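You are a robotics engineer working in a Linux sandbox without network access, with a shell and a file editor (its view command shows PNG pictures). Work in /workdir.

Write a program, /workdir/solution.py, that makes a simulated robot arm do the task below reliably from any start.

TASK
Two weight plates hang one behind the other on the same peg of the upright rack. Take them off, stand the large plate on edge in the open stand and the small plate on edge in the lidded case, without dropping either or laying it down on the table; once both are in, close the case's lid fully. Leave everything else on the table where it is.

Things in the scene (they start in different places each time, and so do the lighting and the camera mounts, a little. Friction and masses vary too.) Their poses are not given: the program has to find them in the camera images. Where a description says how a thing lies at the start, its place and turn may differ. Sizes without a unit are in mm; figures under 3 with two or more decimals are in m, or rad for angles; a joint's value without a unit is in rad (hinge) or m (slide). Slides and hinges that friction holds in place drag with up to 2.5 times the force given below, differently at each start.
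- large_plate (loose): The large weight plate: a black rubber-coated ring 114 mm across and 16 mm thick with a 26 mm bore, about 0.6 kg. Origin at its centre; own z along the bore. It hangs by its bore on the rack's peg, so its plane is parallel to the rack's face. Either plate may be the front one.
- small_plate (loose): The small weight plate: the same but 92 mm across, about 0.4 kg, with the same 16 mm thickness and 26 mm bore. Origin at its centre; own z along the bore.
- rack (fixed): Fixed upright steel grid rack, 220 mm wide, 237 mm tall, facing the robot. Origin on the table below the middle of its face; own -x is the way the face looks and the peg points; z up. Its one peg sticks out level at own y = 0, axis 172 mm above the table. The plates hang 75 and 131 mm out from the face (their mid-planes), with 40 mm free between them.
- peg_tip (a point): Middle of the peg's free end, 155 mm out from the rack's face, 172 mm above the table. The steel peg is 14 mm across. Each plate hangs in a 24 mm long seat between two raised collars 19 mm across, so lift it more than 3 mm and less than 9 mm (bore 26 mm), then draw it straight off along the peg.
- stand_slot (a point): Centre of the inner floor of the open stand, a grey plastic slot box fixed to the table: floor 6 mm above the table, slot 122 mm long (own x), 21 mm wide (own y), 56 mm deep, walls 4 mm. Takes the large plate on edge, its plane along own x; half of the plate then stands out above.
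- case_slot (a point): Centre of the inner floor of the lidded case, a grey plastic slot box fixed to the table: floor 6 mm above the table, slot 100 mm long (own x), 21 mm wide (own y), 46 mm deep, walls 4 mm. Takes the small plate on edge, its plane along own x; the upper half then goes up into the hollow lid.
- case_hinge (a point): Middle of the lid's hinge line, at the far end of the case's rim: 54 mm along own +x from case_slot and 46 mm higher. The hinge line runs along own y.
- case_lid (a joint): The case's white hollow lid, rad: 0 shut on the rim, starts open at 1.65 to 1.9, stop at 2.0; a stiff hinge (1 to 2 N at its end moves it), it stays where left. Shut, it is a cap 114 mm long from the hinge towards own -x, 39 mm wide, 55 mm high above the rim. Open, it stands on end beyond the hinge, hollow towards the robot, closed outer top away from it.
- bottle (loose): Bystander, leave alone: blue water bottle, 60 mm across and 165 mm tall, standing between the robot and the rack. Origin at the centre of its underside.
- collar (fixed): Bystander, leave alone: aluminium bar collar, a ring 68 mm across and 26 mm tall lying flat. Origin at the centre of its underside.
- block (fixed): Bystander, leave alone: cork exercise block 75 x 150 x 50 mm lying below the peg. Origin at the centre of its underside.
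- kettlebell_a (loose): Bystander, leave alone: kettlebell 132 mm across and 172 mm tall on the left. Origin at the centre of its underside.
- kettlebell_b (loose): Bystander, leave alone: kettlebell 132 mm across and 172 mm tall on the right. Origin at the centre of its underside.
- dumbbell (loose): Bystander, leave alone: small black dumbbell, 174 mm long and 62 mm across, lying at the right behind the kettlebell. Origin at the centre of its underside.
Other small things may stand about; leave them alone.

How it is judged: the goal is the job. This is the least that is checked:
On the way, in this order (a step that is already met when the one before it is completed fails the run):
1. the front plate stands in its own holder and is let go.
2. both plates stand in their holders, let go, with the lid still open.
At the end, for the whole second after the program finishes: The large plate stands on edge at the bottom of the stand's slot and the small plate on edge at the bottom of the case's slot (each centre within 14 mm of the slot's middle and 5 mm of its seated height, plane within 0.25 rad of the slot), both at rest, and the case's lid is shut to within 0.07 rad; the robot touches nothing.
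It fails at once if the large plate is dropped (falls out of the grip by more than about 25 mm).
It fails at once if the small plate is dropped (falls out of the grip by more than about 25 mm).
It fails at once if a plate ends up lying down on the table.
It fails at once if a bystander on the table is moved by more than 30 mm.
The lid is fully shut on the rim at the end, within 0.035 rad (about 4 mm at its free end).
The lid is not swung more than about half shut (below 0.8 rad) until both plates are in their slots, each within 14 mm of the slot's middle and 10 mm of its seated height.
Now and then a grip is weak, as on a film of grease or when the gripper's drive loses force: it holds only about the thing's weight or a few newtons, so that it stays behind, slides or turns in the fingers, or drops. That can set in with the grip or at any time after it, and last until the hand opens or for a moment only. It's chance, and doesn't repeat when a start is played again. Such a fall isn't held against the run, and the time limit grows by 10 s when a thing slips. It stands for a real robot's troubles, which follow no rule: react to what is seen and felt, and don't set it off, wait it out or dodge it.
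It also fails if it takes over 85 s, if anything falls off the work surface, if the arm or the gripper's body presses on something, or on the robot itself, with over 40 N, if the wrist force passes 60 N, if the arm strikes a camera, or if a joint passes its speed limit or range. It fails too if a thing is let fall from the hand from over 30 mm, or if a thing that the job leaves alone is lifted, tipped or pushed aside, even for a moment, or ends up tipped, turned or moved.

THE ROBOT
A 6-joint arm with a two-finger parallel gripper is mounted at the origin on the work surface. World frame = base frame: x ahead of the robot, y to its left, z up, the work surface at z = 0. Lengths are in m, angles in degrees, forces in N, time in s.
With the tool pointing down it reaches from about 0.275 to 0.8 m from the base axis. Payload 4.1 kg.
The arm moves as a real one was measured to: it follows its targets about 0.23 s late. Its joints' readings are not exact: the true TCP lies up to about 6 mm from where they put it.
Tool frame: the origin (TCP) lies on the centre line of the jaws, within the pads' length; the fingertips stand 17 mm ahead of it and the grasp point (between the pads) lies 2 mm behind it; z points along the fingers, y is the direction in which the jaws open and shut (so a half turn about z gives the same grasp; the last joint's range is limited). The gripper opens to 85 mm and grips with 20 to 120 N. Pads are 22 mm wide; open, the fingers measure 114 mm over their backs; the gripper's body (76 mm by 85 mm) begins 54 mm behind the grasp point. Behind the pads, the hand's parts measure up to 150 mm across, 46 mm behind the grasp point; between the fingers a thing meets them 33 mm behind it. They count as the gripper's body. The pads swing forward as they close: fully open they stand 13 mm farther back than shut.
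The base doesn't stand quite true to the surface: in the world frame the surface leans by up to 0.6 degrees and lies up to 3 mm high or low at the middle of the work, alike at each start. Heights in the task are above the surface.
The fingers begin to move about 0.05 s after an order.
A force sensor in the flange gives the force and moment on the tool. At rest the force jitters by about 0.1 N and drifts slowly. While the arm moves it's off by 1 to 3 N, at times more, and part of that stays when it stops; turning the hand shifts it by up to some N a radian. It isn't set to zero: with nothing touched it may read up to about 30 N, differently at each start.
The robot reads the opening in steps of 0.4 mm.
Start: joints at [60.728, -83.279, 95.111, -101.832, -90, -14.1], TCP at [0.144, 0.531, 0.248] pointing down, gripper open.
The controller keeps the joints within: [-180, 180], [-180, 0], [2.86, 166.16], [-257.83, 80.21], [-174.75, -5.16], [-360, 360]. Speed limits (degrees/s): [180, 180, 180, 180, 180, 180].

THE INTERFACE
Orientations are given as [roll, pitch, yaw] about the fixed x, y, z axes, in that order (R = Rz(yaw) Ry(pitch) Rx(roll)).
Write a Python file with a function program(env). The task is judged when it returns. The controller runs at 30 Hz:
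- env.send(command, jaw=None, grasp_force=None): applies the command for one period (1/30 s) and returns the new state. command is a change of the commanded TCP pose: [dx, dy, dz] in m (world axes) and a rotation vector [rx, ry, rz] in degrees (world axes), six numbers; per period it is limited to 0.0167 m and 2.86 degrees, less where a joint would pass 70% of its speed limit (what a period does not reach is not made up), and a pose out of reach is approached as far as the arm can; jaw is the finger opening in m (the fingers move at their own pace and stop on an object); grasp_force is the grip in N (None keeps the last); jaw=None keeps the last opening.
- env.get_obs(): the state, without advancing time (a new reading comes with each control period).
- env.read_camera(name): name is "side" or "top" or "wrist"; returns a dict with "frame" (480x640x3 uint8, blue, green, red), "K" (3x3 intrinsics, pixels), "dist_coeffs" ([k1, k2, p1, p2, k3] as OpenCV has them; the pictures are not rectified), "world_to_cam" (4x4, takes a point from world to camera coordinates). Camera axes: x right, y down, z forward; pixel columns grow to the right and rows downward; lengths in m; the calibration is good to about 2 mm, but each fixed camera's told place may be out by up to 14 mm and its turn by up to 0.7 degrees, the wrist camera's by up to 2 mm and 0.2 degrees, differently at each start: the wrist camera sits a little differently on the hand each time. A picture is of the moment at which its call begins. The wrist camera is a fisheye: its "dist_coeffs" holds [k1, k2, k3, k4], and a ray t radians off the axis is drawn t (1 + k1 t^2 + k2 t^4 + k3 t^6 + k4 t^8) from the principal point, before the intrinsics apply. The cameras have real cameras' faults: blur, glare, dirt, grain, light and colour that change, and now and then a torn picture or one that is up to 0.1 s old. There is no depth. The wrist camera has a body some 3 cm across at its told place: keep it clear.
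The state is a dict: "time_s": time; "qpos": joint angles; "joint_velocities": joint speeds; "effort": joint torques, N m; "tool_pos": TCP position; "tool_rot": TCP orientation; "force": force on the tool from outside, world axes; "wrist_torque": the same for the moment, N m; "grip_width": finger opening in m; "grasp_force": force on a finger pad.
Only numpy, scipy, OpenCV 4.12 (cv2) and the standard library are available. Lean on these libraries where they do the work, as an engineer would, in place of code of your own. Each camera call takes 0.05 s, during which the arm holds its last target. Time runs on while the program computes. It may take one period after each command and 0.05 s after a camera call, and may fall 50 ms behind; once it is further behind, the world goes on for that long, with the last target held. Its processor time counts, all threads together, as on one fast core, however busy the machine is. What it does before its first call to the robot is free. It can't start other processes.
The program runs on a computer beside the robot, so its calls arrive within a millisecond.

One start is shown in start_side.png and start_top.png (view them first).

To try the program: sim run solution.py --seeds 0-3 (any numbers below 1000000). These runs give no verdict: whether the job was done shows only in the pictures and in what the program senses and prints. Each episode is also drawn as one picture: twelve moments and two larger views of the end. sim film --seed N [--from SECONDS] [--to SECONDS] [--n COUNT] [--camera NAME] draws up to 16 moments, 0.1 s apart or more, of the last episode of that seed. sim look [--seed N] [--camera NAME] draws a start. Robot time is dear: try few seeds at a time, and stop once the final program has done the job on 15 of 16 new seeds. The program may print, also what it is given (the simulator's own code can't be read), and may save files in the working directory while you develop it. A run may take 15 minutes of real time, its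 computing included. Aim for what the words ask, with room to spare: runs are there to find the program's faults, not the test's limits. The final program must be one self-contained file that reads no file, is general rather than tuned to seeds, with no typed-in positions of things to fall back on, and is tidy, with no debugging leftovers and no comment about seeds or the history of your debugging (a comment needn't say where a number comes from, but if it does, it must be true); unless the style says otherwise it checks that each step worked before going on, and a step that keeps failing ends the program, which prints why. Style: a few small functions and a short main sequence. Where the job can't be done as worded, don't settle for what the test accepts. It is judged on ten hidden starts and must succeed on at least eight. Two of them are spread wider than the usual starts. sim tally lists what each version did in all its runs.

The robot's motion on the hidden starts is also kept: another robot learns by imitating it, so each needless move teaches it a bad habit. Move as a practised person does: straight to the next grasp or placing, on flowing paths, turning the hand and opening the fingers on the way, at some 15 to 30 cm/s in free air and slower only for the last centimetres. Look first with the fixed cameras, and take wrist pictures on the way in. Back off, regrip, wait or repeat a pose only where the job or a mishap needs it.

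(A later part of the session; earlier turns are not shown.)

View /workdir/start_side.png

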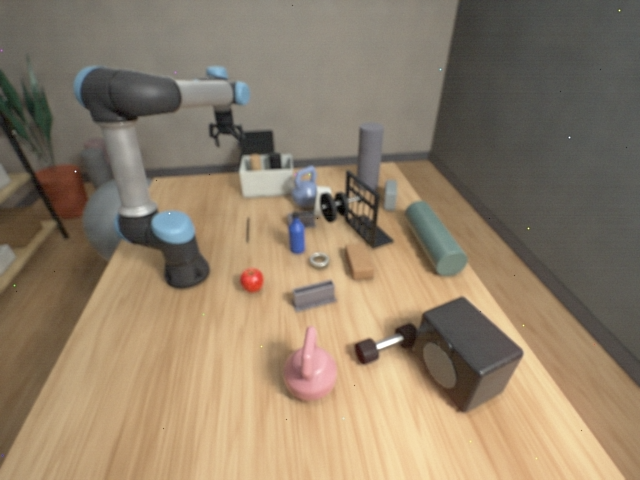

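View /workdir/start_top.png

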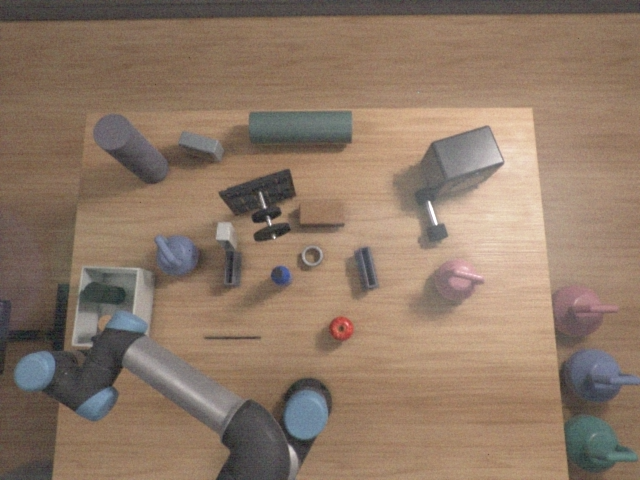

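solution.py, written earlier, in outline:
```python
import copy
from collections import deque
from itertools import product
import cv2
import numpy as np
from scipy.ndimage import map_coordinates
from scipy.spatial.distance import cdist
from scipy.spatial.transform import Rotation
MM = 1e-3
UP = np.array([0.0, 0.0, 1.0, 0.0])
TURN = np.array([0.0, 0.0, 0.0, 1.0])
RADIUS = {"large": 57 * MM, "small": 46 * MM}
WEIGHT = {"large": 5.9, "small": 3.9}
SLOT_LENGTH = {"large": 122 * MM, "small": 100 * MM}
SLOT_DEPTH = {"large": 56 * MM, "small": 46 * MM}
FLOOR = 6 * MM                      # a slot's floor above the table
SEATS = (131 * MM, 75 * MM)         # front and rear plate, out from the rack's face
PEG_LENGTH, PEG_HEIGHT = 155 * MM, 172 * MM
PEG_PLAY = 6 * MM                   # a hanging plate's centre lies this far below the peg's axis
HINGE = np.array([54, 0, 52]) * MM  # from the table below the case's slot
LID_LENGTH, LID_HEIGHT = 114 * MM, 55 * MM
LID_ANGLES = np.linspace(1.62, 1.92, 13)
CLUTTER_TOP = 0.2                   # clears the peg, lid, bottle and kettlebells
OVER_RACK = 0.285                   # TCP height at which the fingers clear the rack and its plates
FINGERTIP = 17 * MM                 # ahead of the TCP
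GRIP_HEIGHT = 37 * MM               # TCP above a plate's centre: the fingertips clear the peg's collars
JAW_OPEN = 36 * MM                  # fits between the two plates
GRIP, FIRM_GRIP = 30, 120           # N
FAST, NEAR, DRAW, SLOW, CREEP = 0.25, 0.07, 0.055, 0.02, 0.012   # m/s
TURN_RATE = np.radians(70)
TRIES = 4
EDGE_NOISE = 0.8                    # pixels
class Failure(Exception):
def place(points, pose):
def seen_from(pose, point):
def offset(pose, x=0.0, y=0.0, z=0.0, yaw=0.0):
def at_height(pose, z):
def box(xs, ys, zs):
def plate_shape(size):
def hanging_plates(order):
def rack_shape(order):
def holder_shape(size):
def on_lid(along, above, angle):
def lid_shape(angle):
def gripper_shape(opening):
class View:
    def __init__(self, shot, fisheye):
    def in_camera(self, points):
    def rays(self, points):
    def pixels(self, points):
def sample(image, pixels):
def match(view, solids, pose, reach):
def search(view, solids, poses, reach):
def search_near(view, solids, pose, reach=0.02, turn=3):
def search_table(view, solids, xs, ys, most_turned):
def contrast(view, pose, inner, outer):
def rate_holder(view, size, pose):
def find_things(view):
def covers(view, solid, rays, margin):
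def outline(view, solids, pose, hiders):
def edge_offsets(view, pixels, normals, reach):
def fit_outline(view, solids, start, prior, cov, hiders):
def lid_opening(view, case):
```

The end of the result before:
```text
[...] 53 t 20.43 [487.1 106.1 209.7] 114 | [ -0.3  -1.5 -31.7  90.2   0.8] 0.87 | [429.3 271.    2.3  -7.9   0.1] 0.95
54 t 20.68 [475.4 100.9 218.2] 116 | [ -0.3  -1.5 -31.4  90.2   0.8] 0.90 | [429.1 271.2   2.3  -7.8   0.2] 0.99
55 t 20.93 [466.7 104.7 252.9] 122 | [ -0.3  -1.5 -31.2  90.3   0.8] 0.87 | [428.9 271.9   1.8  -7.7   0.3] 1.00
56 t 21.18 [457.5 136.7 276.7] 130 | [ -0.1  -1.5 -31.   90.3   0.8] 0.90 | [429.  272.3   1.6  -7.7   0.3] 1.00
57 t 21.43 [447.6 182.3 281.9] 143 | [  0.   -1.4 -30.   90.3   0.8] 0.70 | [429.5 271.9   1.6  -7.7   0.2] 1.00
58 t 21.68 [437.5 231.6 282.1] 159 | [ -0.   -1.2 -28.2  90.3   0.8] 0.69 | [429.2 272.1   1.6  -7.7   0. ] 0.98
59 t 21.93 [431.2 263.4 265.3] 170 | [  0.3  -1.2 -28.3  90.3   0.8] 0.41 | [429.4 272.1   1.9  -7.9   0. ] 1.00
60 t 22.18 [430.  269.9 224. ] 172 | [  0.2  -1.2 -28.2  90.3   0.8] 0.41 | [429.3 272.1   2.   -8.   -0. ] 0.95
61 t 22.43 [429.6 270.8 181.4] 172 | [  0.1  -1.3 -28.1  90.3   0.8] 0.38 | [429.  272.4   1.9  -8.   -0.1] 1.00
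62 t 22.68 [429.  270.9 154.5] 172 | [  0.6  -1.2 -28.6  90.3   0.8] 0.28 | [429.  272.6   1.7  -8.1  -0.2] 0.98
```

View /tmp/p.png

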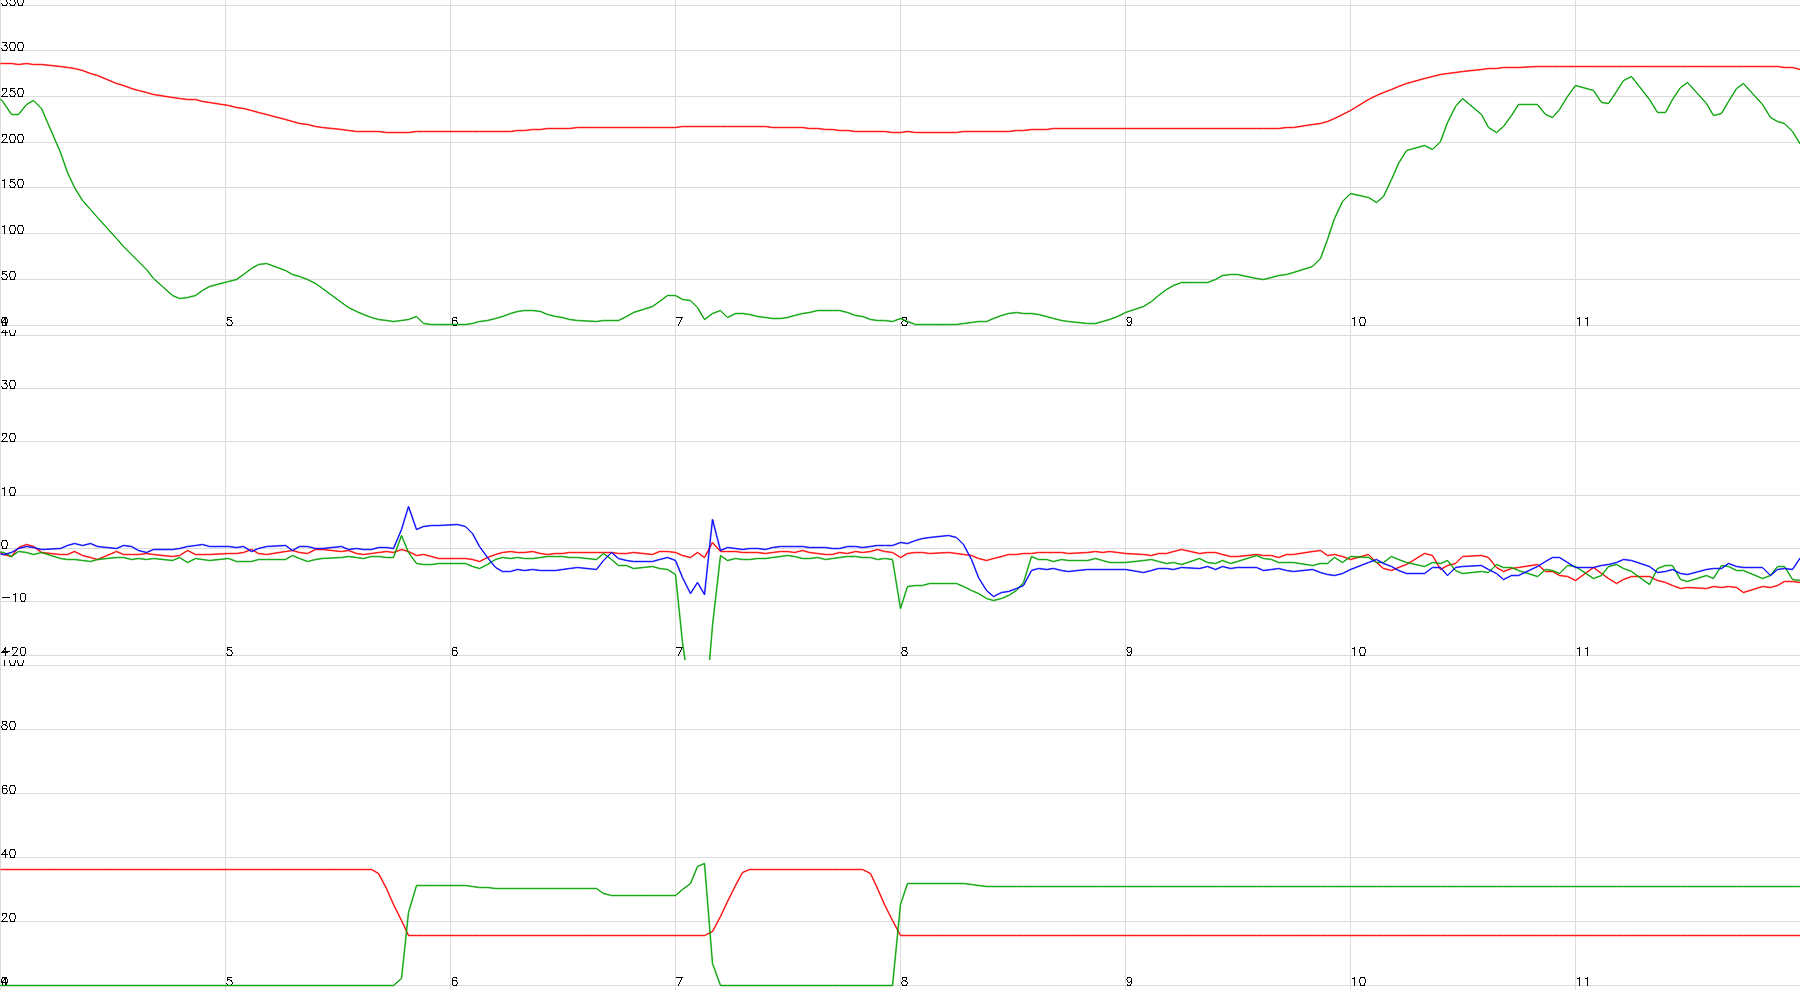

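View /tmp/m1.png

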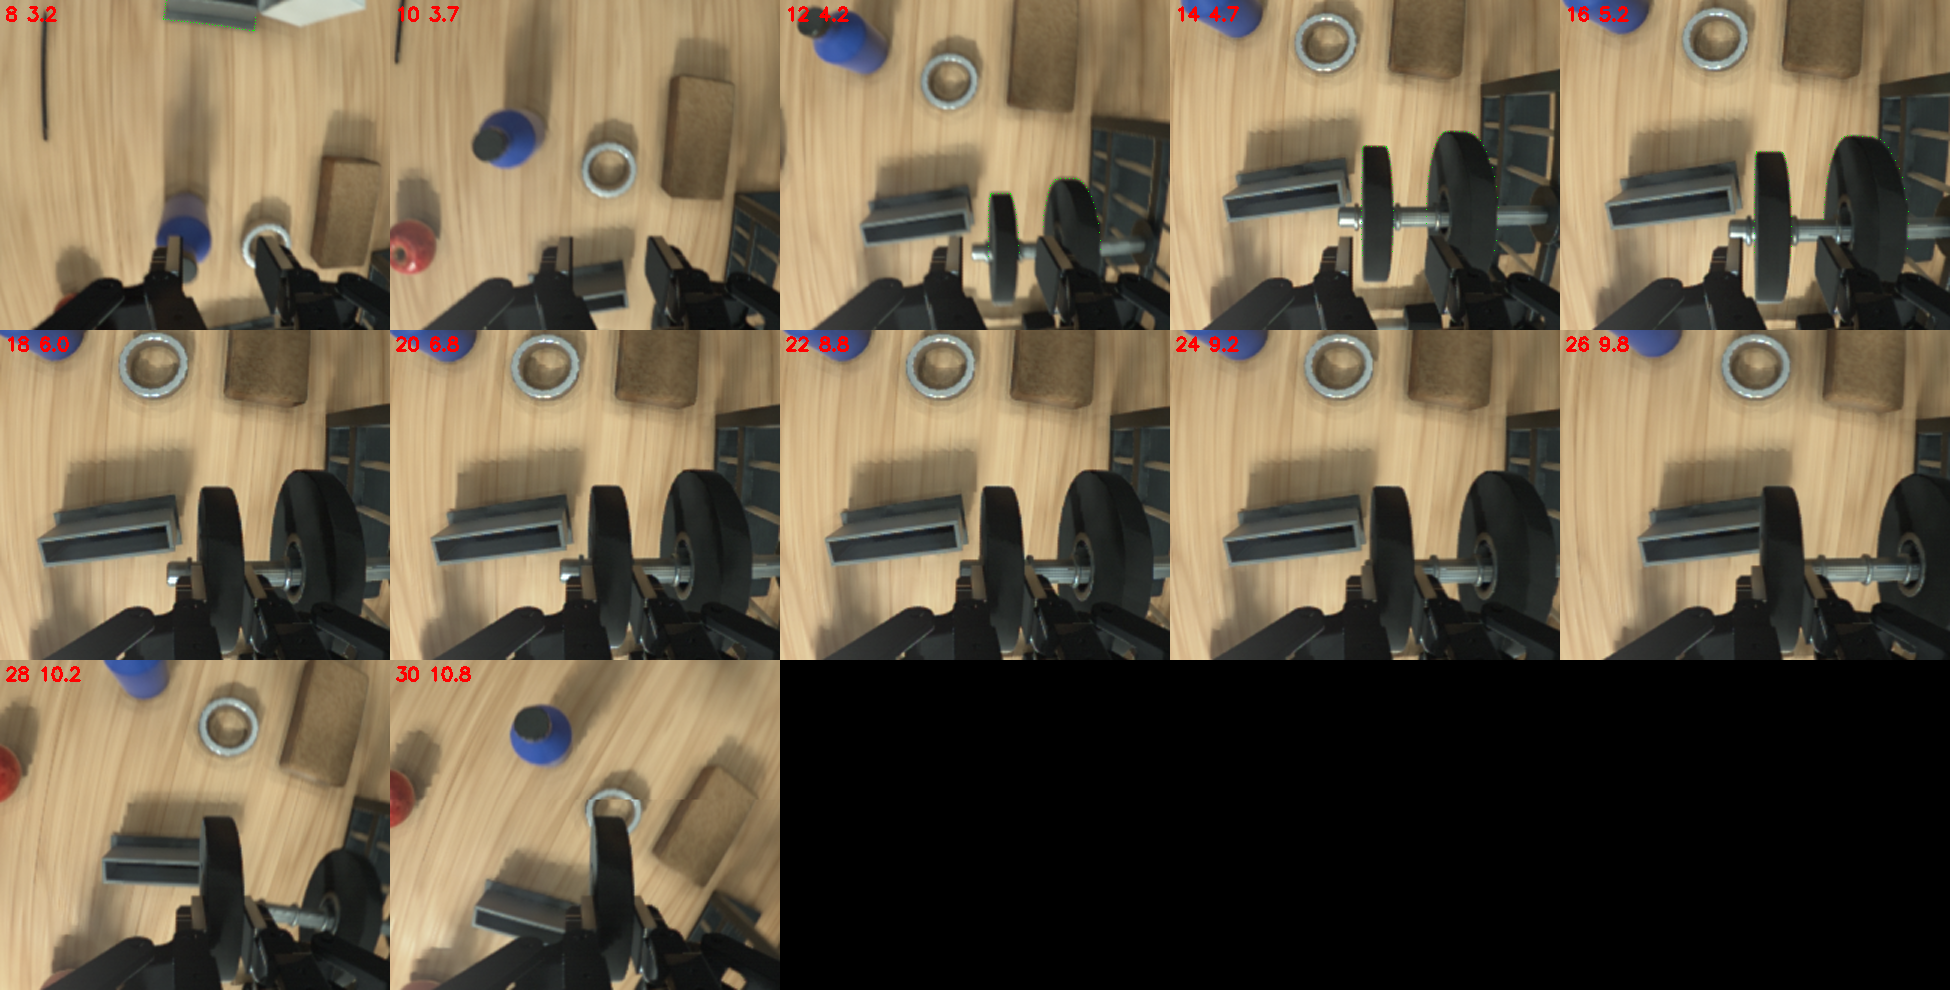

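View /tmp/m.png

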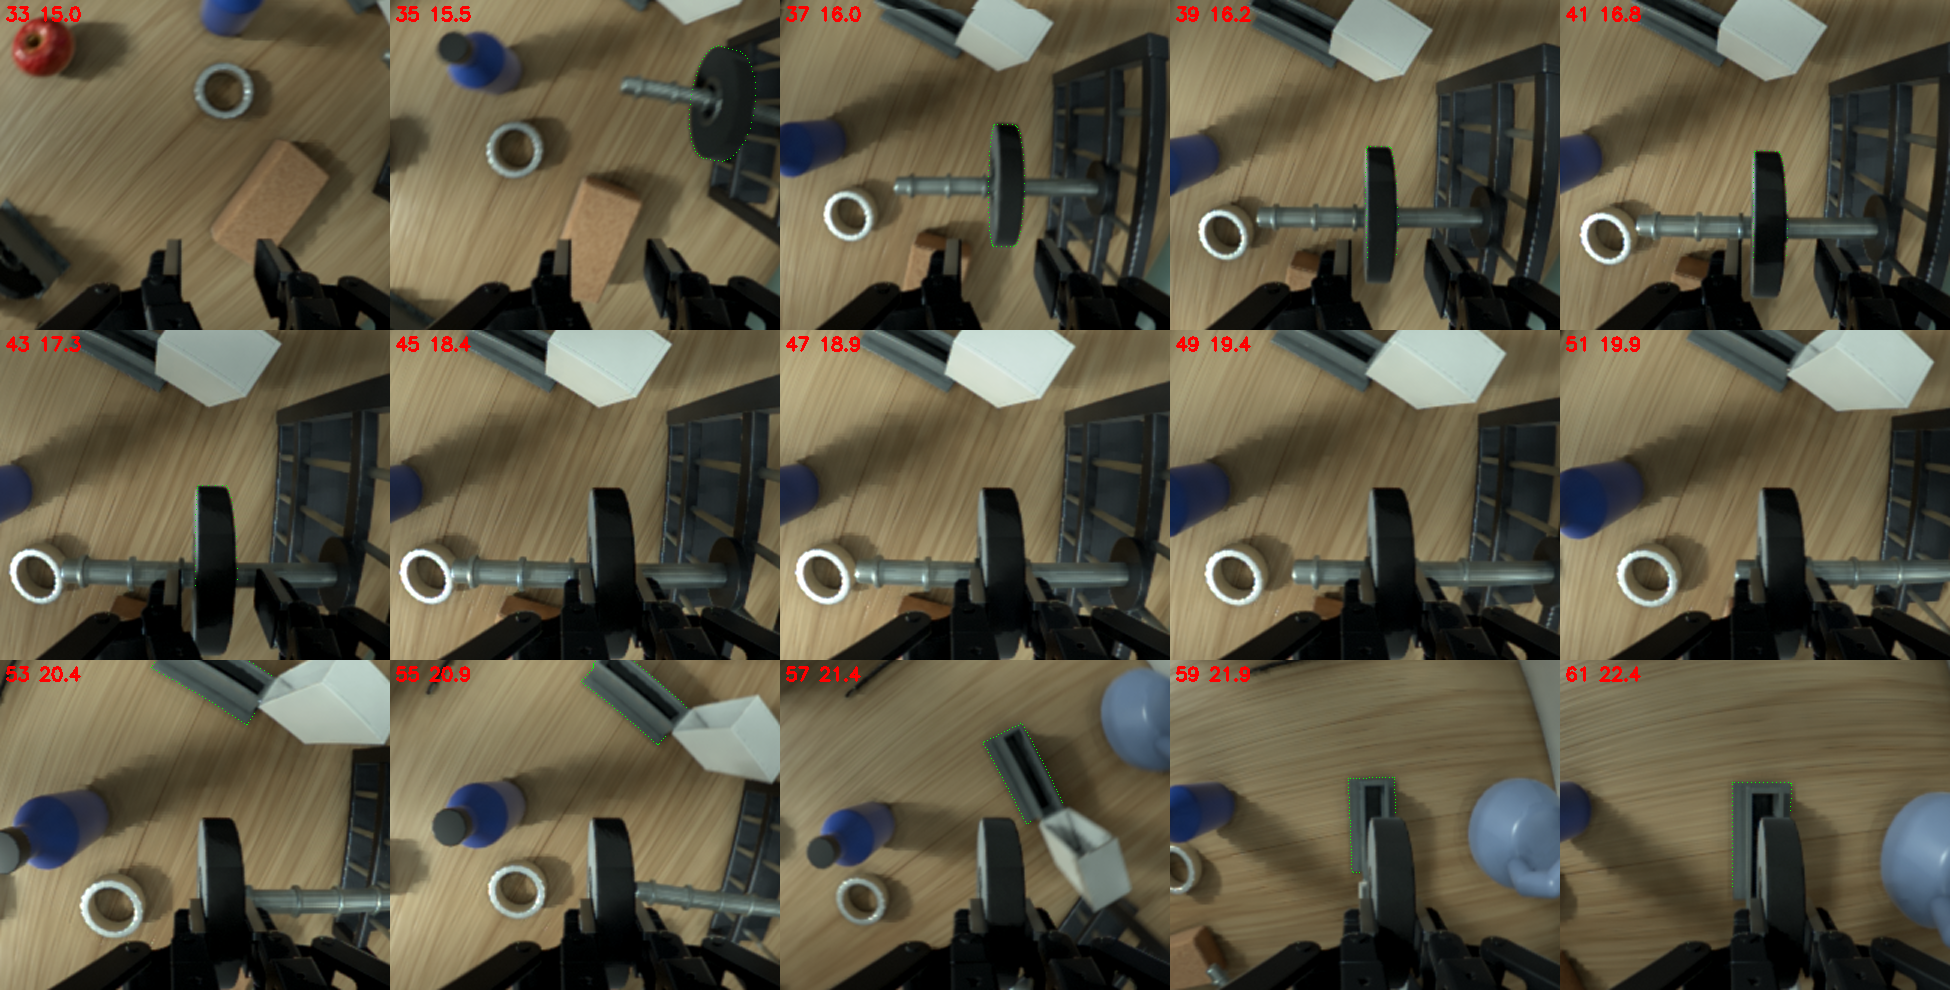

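```bash
cd /workdir; cat > dev/t11.py <<'E'
import sys,pickle,glob,os;sys.path.insert(0,'.')
from solution import *
from multiprocessing import Pool
np.set_printoptions(precision=1,suppress=True,linewidth=250,floatmode='fixed')
def run(f):
    log,pics,marks,fits=pickle.load(open(f,'rb'));holds=[];last=-9
    for (j,tc,sol,st,pr,cov,hid,(p,c,a)) in fits:
        if np.abs(p[:2]).max()<.02 and len(p)==5:
            if pr[4]==0 and pr[0]==0 and j>last+0 and (not holds or len(holds[-1])>1):holds.append([])
            others=[x for x in fits if x[0]==j and np.abs(x[7][0][:2]).max()>.02]
            H=[]
            for o in others:
                M=np.linalg.inv(tc)@o[1];H+=[place(s,o[7][0][:4])@M[:3,:3].T+M[:3,3] for s in o[2]]
            holds[-1].append((j,tc,sol,pr,hid,H));last=j
    out=[]
    for h in holds:
      for name,drift,useH in(('old',(1.5,.3,3,.1,.04),0),('A',(1.5,.05,4,.03,.03),1),('B',(1.5,.05,4,.03,.12),1),('C',(1.5,.02,4,.01,.3),1)):
        T=Track(h[0][2],h[0][3][:4],spread(1,3,.5,.3,.5));z=[]
        for k,(j,tc,sol,pr,hid,H) in enumerate(h):
            v=View(pics[j][2],True);v.to_cam=tc
            ok=T.refit(v,hid+H*useH,spread(*drift)*(k>0));z.append(T.pose[2]*1e3 if ok else np.nan)
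        out.append('%s %-3s %.1f %s'%(f[-8:-4],name,T.pose[1]*1e3,np.array(z)-z[0]))
    return '\n'.join(out)
with Pool(4) as p:print('\n'.join(p.map(run,sorted(glob.glob('dev/data/r_*'))[1:])))
E
python3 dev/t11.py
```

```text
multiprocessing.pool.RemoteTraceback: 
"""
Traceback (most recent call last):
  File "/workdir/dev/t11.py", line 14, in run
    holds[-1].append((j,tc,sol,pr,hid,H));last=j
    ~~~~~^^^^
IndexError: list index out of range
"""

The above exception was the direct cause of the following exception:

Traceback (most recent call last):
  File "/workdir/dev/t11.py", line 24, in <module>
    with Pool(4) as p:print('\n'.join(p.map(run,sorted(glob.glob('dev/data/r_*'))[1:])))
                                      ~~~~~^^^^^^^^^^^^^^^^^^^^^^^^^^^^^^^^^^^^^^^^^^^
IndexError: list index out of range
```

```bash
cd /workdir; sed -i 's/if pr\[4\]==0 and pr\[0\]==0 and j>last+0 and/if pr[4]==0 and/' dev/t11.py; python3 dev/t11.py
```

```text
3199 old 0.4 [nan nan nan nan nan nan nan nan nan nan nan nan nan nan nan nan nan]
3199 A   0.4 [nan nan nan nan nan nan nan nan nan nan nan nan nan nan nan nan nan]
3199 B   0.4 [nan nan nan nan nan nan nan nan nan nan nan nan nan nan nan nan nan]
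3199 C   0.4 [nan nan nan nan nan nan nan nan nan nan nan nan nan nan nan nan nan]
3199 old 0.2 [nan nan nan nan nan nan nan nan nan nan nan nan nan nan nan nan nan nan nan]
3199 A   0.2 [nan nan nan nan nan nan nan nan nan nan nan nan nan nan nan nan nan nan nan]
3199 B   0.2 [nan nan nan nan nan nan nan nan nan nan nan nan nan nan nan nan nan nan nan]
3199 C   0.2 [nan nan nan nan nan nan nan nan nan nan nan nan nan nan nan nan nan nan nan]
7982 old 0.0 [nan nan nan nan nan nan nan nan nan nan nan nan nan nan nan nan nan]
7982 A   0.0 [nan nan nan nan nan nan nan nan nan nan nan nan nan nan nan nan nan]
7982 B   0.0 [nan nan nan nan nan nan nan nan nan nan nan nan nan nan nan nan nan]
7982 C   0.0 [nan nan nan nan nan nan nan nan nan nan nan nan nan nan nan nan nan]
7982 old 0.0 [nan nan nan nan nan nan nan nan nan nan nan nan nan nan nan nan nan nan nan nan]
7982 A   0.0 [nan nan nan nan nan nan nan nan nan nan nan nan nan nan nan nan nan nan nan nan]
7982 B   0.0 [nan nan nan nan nan nan nan nan nan nan nan nan nan nan nan nan nan nan nan nan]
7982 C   0.0 [nan nan nan nan nan nan nan nan nan nan nan nan nan nan nan nan nan nan nan nan]
9466 old 0.0 [nan nan nan nan nan nan nan nan nan nan nan nan nan nan nan nan]
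9466 A   0.0 [nan nan nan nan nan nan nan nan nan nan nan nan nan nan nan nan]
9466 B   0.0 [nan nan nan nan nan nan nan nan nan nan nan nan nan nan nan nan]
9466 C   0.0 [nan nan nan nan nan nan nan nan nan nan nan nan nan nan nan nan]
9466 old 0.0 [nan nan nan nan nan nan nan nan nan nan nan nan nan nan nan nan nan nan nan nan]
9466 A   0.0 [nan nan nan nan nan nan nan nan nan nan nan nan nan nan nan nan nan nan nan nan]
9466 B   0.0 [nan nan nan nan nan nan nan nan nan nan nan nan nan nan nan nan nan nan nan nan]
9466 C   0.0 [nan nan nan nan nan nan nan nan nan nan nan nan nan nan nan nan nan nan nan nan]
9896 old 0.0 [nan nan nan nan nan nan nan nan nan nan nan nan nan nan nan nan nan nan]
9896 A   0.0 [nan nan nan nan nan nan nan nan nan nan nan nan nan nan nan nan nan nan]
9896 B   0.0 [nan nan nan nan nan nan nan nan nan nan nan nan nan nan nan nan nan nan]
9896 C   0.0 [nan nan nan nan nan nan nan nan nan nan nan nan nan nan nan nan nan nan]
9896 old 0.0 [nan nan nan nan nan nan nan nan nan nan nan nan nan nan nan nan nan nan nan nan nan]
9896 A   0.0 [nan nan nan nan nan nan nan nan nan nan nan nan nan nan nan nan nan nan nan nan nan]
9896 B   0.0 [nan nan nan nan nan nan nan nan nan nan nan nan nan nan nan nan nan nan nan nan nan]
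9896 C   0.0 [nan nan nan nan nan nan nan nan nan nan nan nan nan nan nan nan nan nan nan nan nan]
0326 old 0.0 [nan nan nan nan nan nan nan nan nan nan nan nan nan nan nan nan]
0326 A   0.0 [nan nan nan nan nan nan nan nan nan nan nan nan nan nan nan nan]
0326 B   0.0 [nan nan nan nan nan nan nan nan nan nan nan nan nan nan nan nan]
0326 C   0.0 [nan nan nan nan nan nan nan nan nan nan nan nan nan nan nan nan]
0326 old 0.0 [nan nan nan nan nan nan nan nan nan nan nan nan nan nan nan nan nan nan nan nan]
0326 A   0.0 [nan nan nan nan nan nan nan nan nan nan nan nan nan nan nan nan nan nan nan nan]
0326 B   0.0 [nan nan nan nan nan nan nan nan nan nan nan nan nan nan nan nan nan nan nan nan]
0326 C   0.0 [nan nan nan nan nan nan nan nan nan nan nan nan nan nan nan nan nan nan nan nan]
3367 old 0.0 [nan nan nan nan nan nan nan nan nan nan nan nan nan nan nan nan]
3367 A   0.0 [nan nan nan nan nan nan nan nan nan nan nan nan nan nan nan nan]
3367 B   0.0 [nan nan nan nan nan nan nan nan nan nan nan nan nan nan nan nan]
3367 C   0.0 [nan nan nan nan nan nan nan nan nan nan nan nan nan nan nan nan]
3367 old 0.0 [nan nan nan nan nan nan nan nan nan nan nan nan nan nan nan nan nan nan nan nan]
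3367 A   0.0 [nan nan nan nan nan nan nan nan nan nan nan nan nan nan nan nan nan nan nan nan]
3367 B   0.0 [nan nan nan nan nan nan nan nan nan nan nan nan nan nan nan nan nan nan nan nan]
3367 C   0.0 [nan nan nan nan nan nan nan nan nan nan nan nan nan nan nan nan nan nan nan nan]
7803 old 0.0 [nan nan nan nan nan nan nan nan nan nan nan nan nan nan nan nan nan]
7803 A   0.0 [nan nan nan nan nan nan nan nan nan nan nan nan nan nan nan nan nan]
7803 B   0.0 [nan nan nan nan nan nan nan nan nan nan nan nan nan nan nan nan nan]
7803 C   0.0 [nan nan nan nan nan nan nan nan nan nan nan nan nan nan nan nan nan]
7803 old 0.0 [nan nan nan nan nan nan nan nan nan nan nan nan nan nan nan nan nan nan nan nan nan]
7803 A   0.0 [nan nan nan nan nan nan nan nan nan nan nan nan nan nan nan nan nan nan nan nan nan]
7803 B   0.0 [nan nan nan nan nan nan nan nan nan nan nan nan nan nan nan nan nan nan nan nan nan]
7803 C   0.0 [nan nan nan nan nan nan nan nan nan nan nan nan nan nan nan nan nan nan nan nan nan]
0430 old 0.0 [nan nan nan nan nan nan nan nan nan nan nan nan nan nan nan nan nan nan]
0430 A   0.0 [nan nan nan nan nan nan nan nan nan nan nan nan nan nan nan nan nan nan]
0430 B   0.0 [nan nan nan nan nan nan nan nan nan nan nan nan nan nan nan nan nan nan]
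0430 C   0.0 [nan nan nan nan nan nan nan nan nan nan nan nan nan nan nan nan nan nan]
0430 old 0.0 [nan nan nan nan nan nan nan nan nan nan nan nan nan nan nan nan nan nan nan]
0430 A   0.0 [nan nan nan nan nan nan nan nan nan nan nan nan nan nan nan nan nan nan nan]
0430 B   0.0 [nan nan nan nan nan nan nan nan nan nan nan nan nan nan nan nan nan nan nan]
0430 C   0.0 [nan nan nan nan nan nan nan nan nan nan nan nan nan nan nan nan nan nan nan]
7101 old 0.0 [nan nan nan]
7101 A   0.0 [nan nan nan]
7101 B   0.0 [nan nan nan]
7101 C   0.0 [nan nan nan]
7101 old 0.0 [nan nan nan nan nan nan nan nan nan nan nan nan nan nan nan nan nan nan]
7101 A   0.0 [nan nan nan nan nan nan nan nan nan nan nan nan nan nan nan nan nan nan]
7101 B   0.0 [nan nan nan nan nan nan nan nan nan nan nan nan nan nan nan nan nan nan]
7101 C   0.0 [nan nan nan nan nan nan nan nan nan nan nan nan nan nan nan nan nan nan]
7101 old 0.0 [nan nan nan nan nan nan nan nan nan nan nan nan nan nan nan nan nan nan nan nan]
7101 A   0.0 [nan nan nan nan nan nan nan nan nan nan nan nan nan nan nan nan nan nan nan nan]
7101 B   0.0 [nan nan nan nan nan nan nan nan nan nan nan nan nan nan nan nan nan nan nan nan]
7101 C   0.0 [nan nan nan nan nan nan nan nan nan nan nan nan nan nan nan nan nan nan nan nan]
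```

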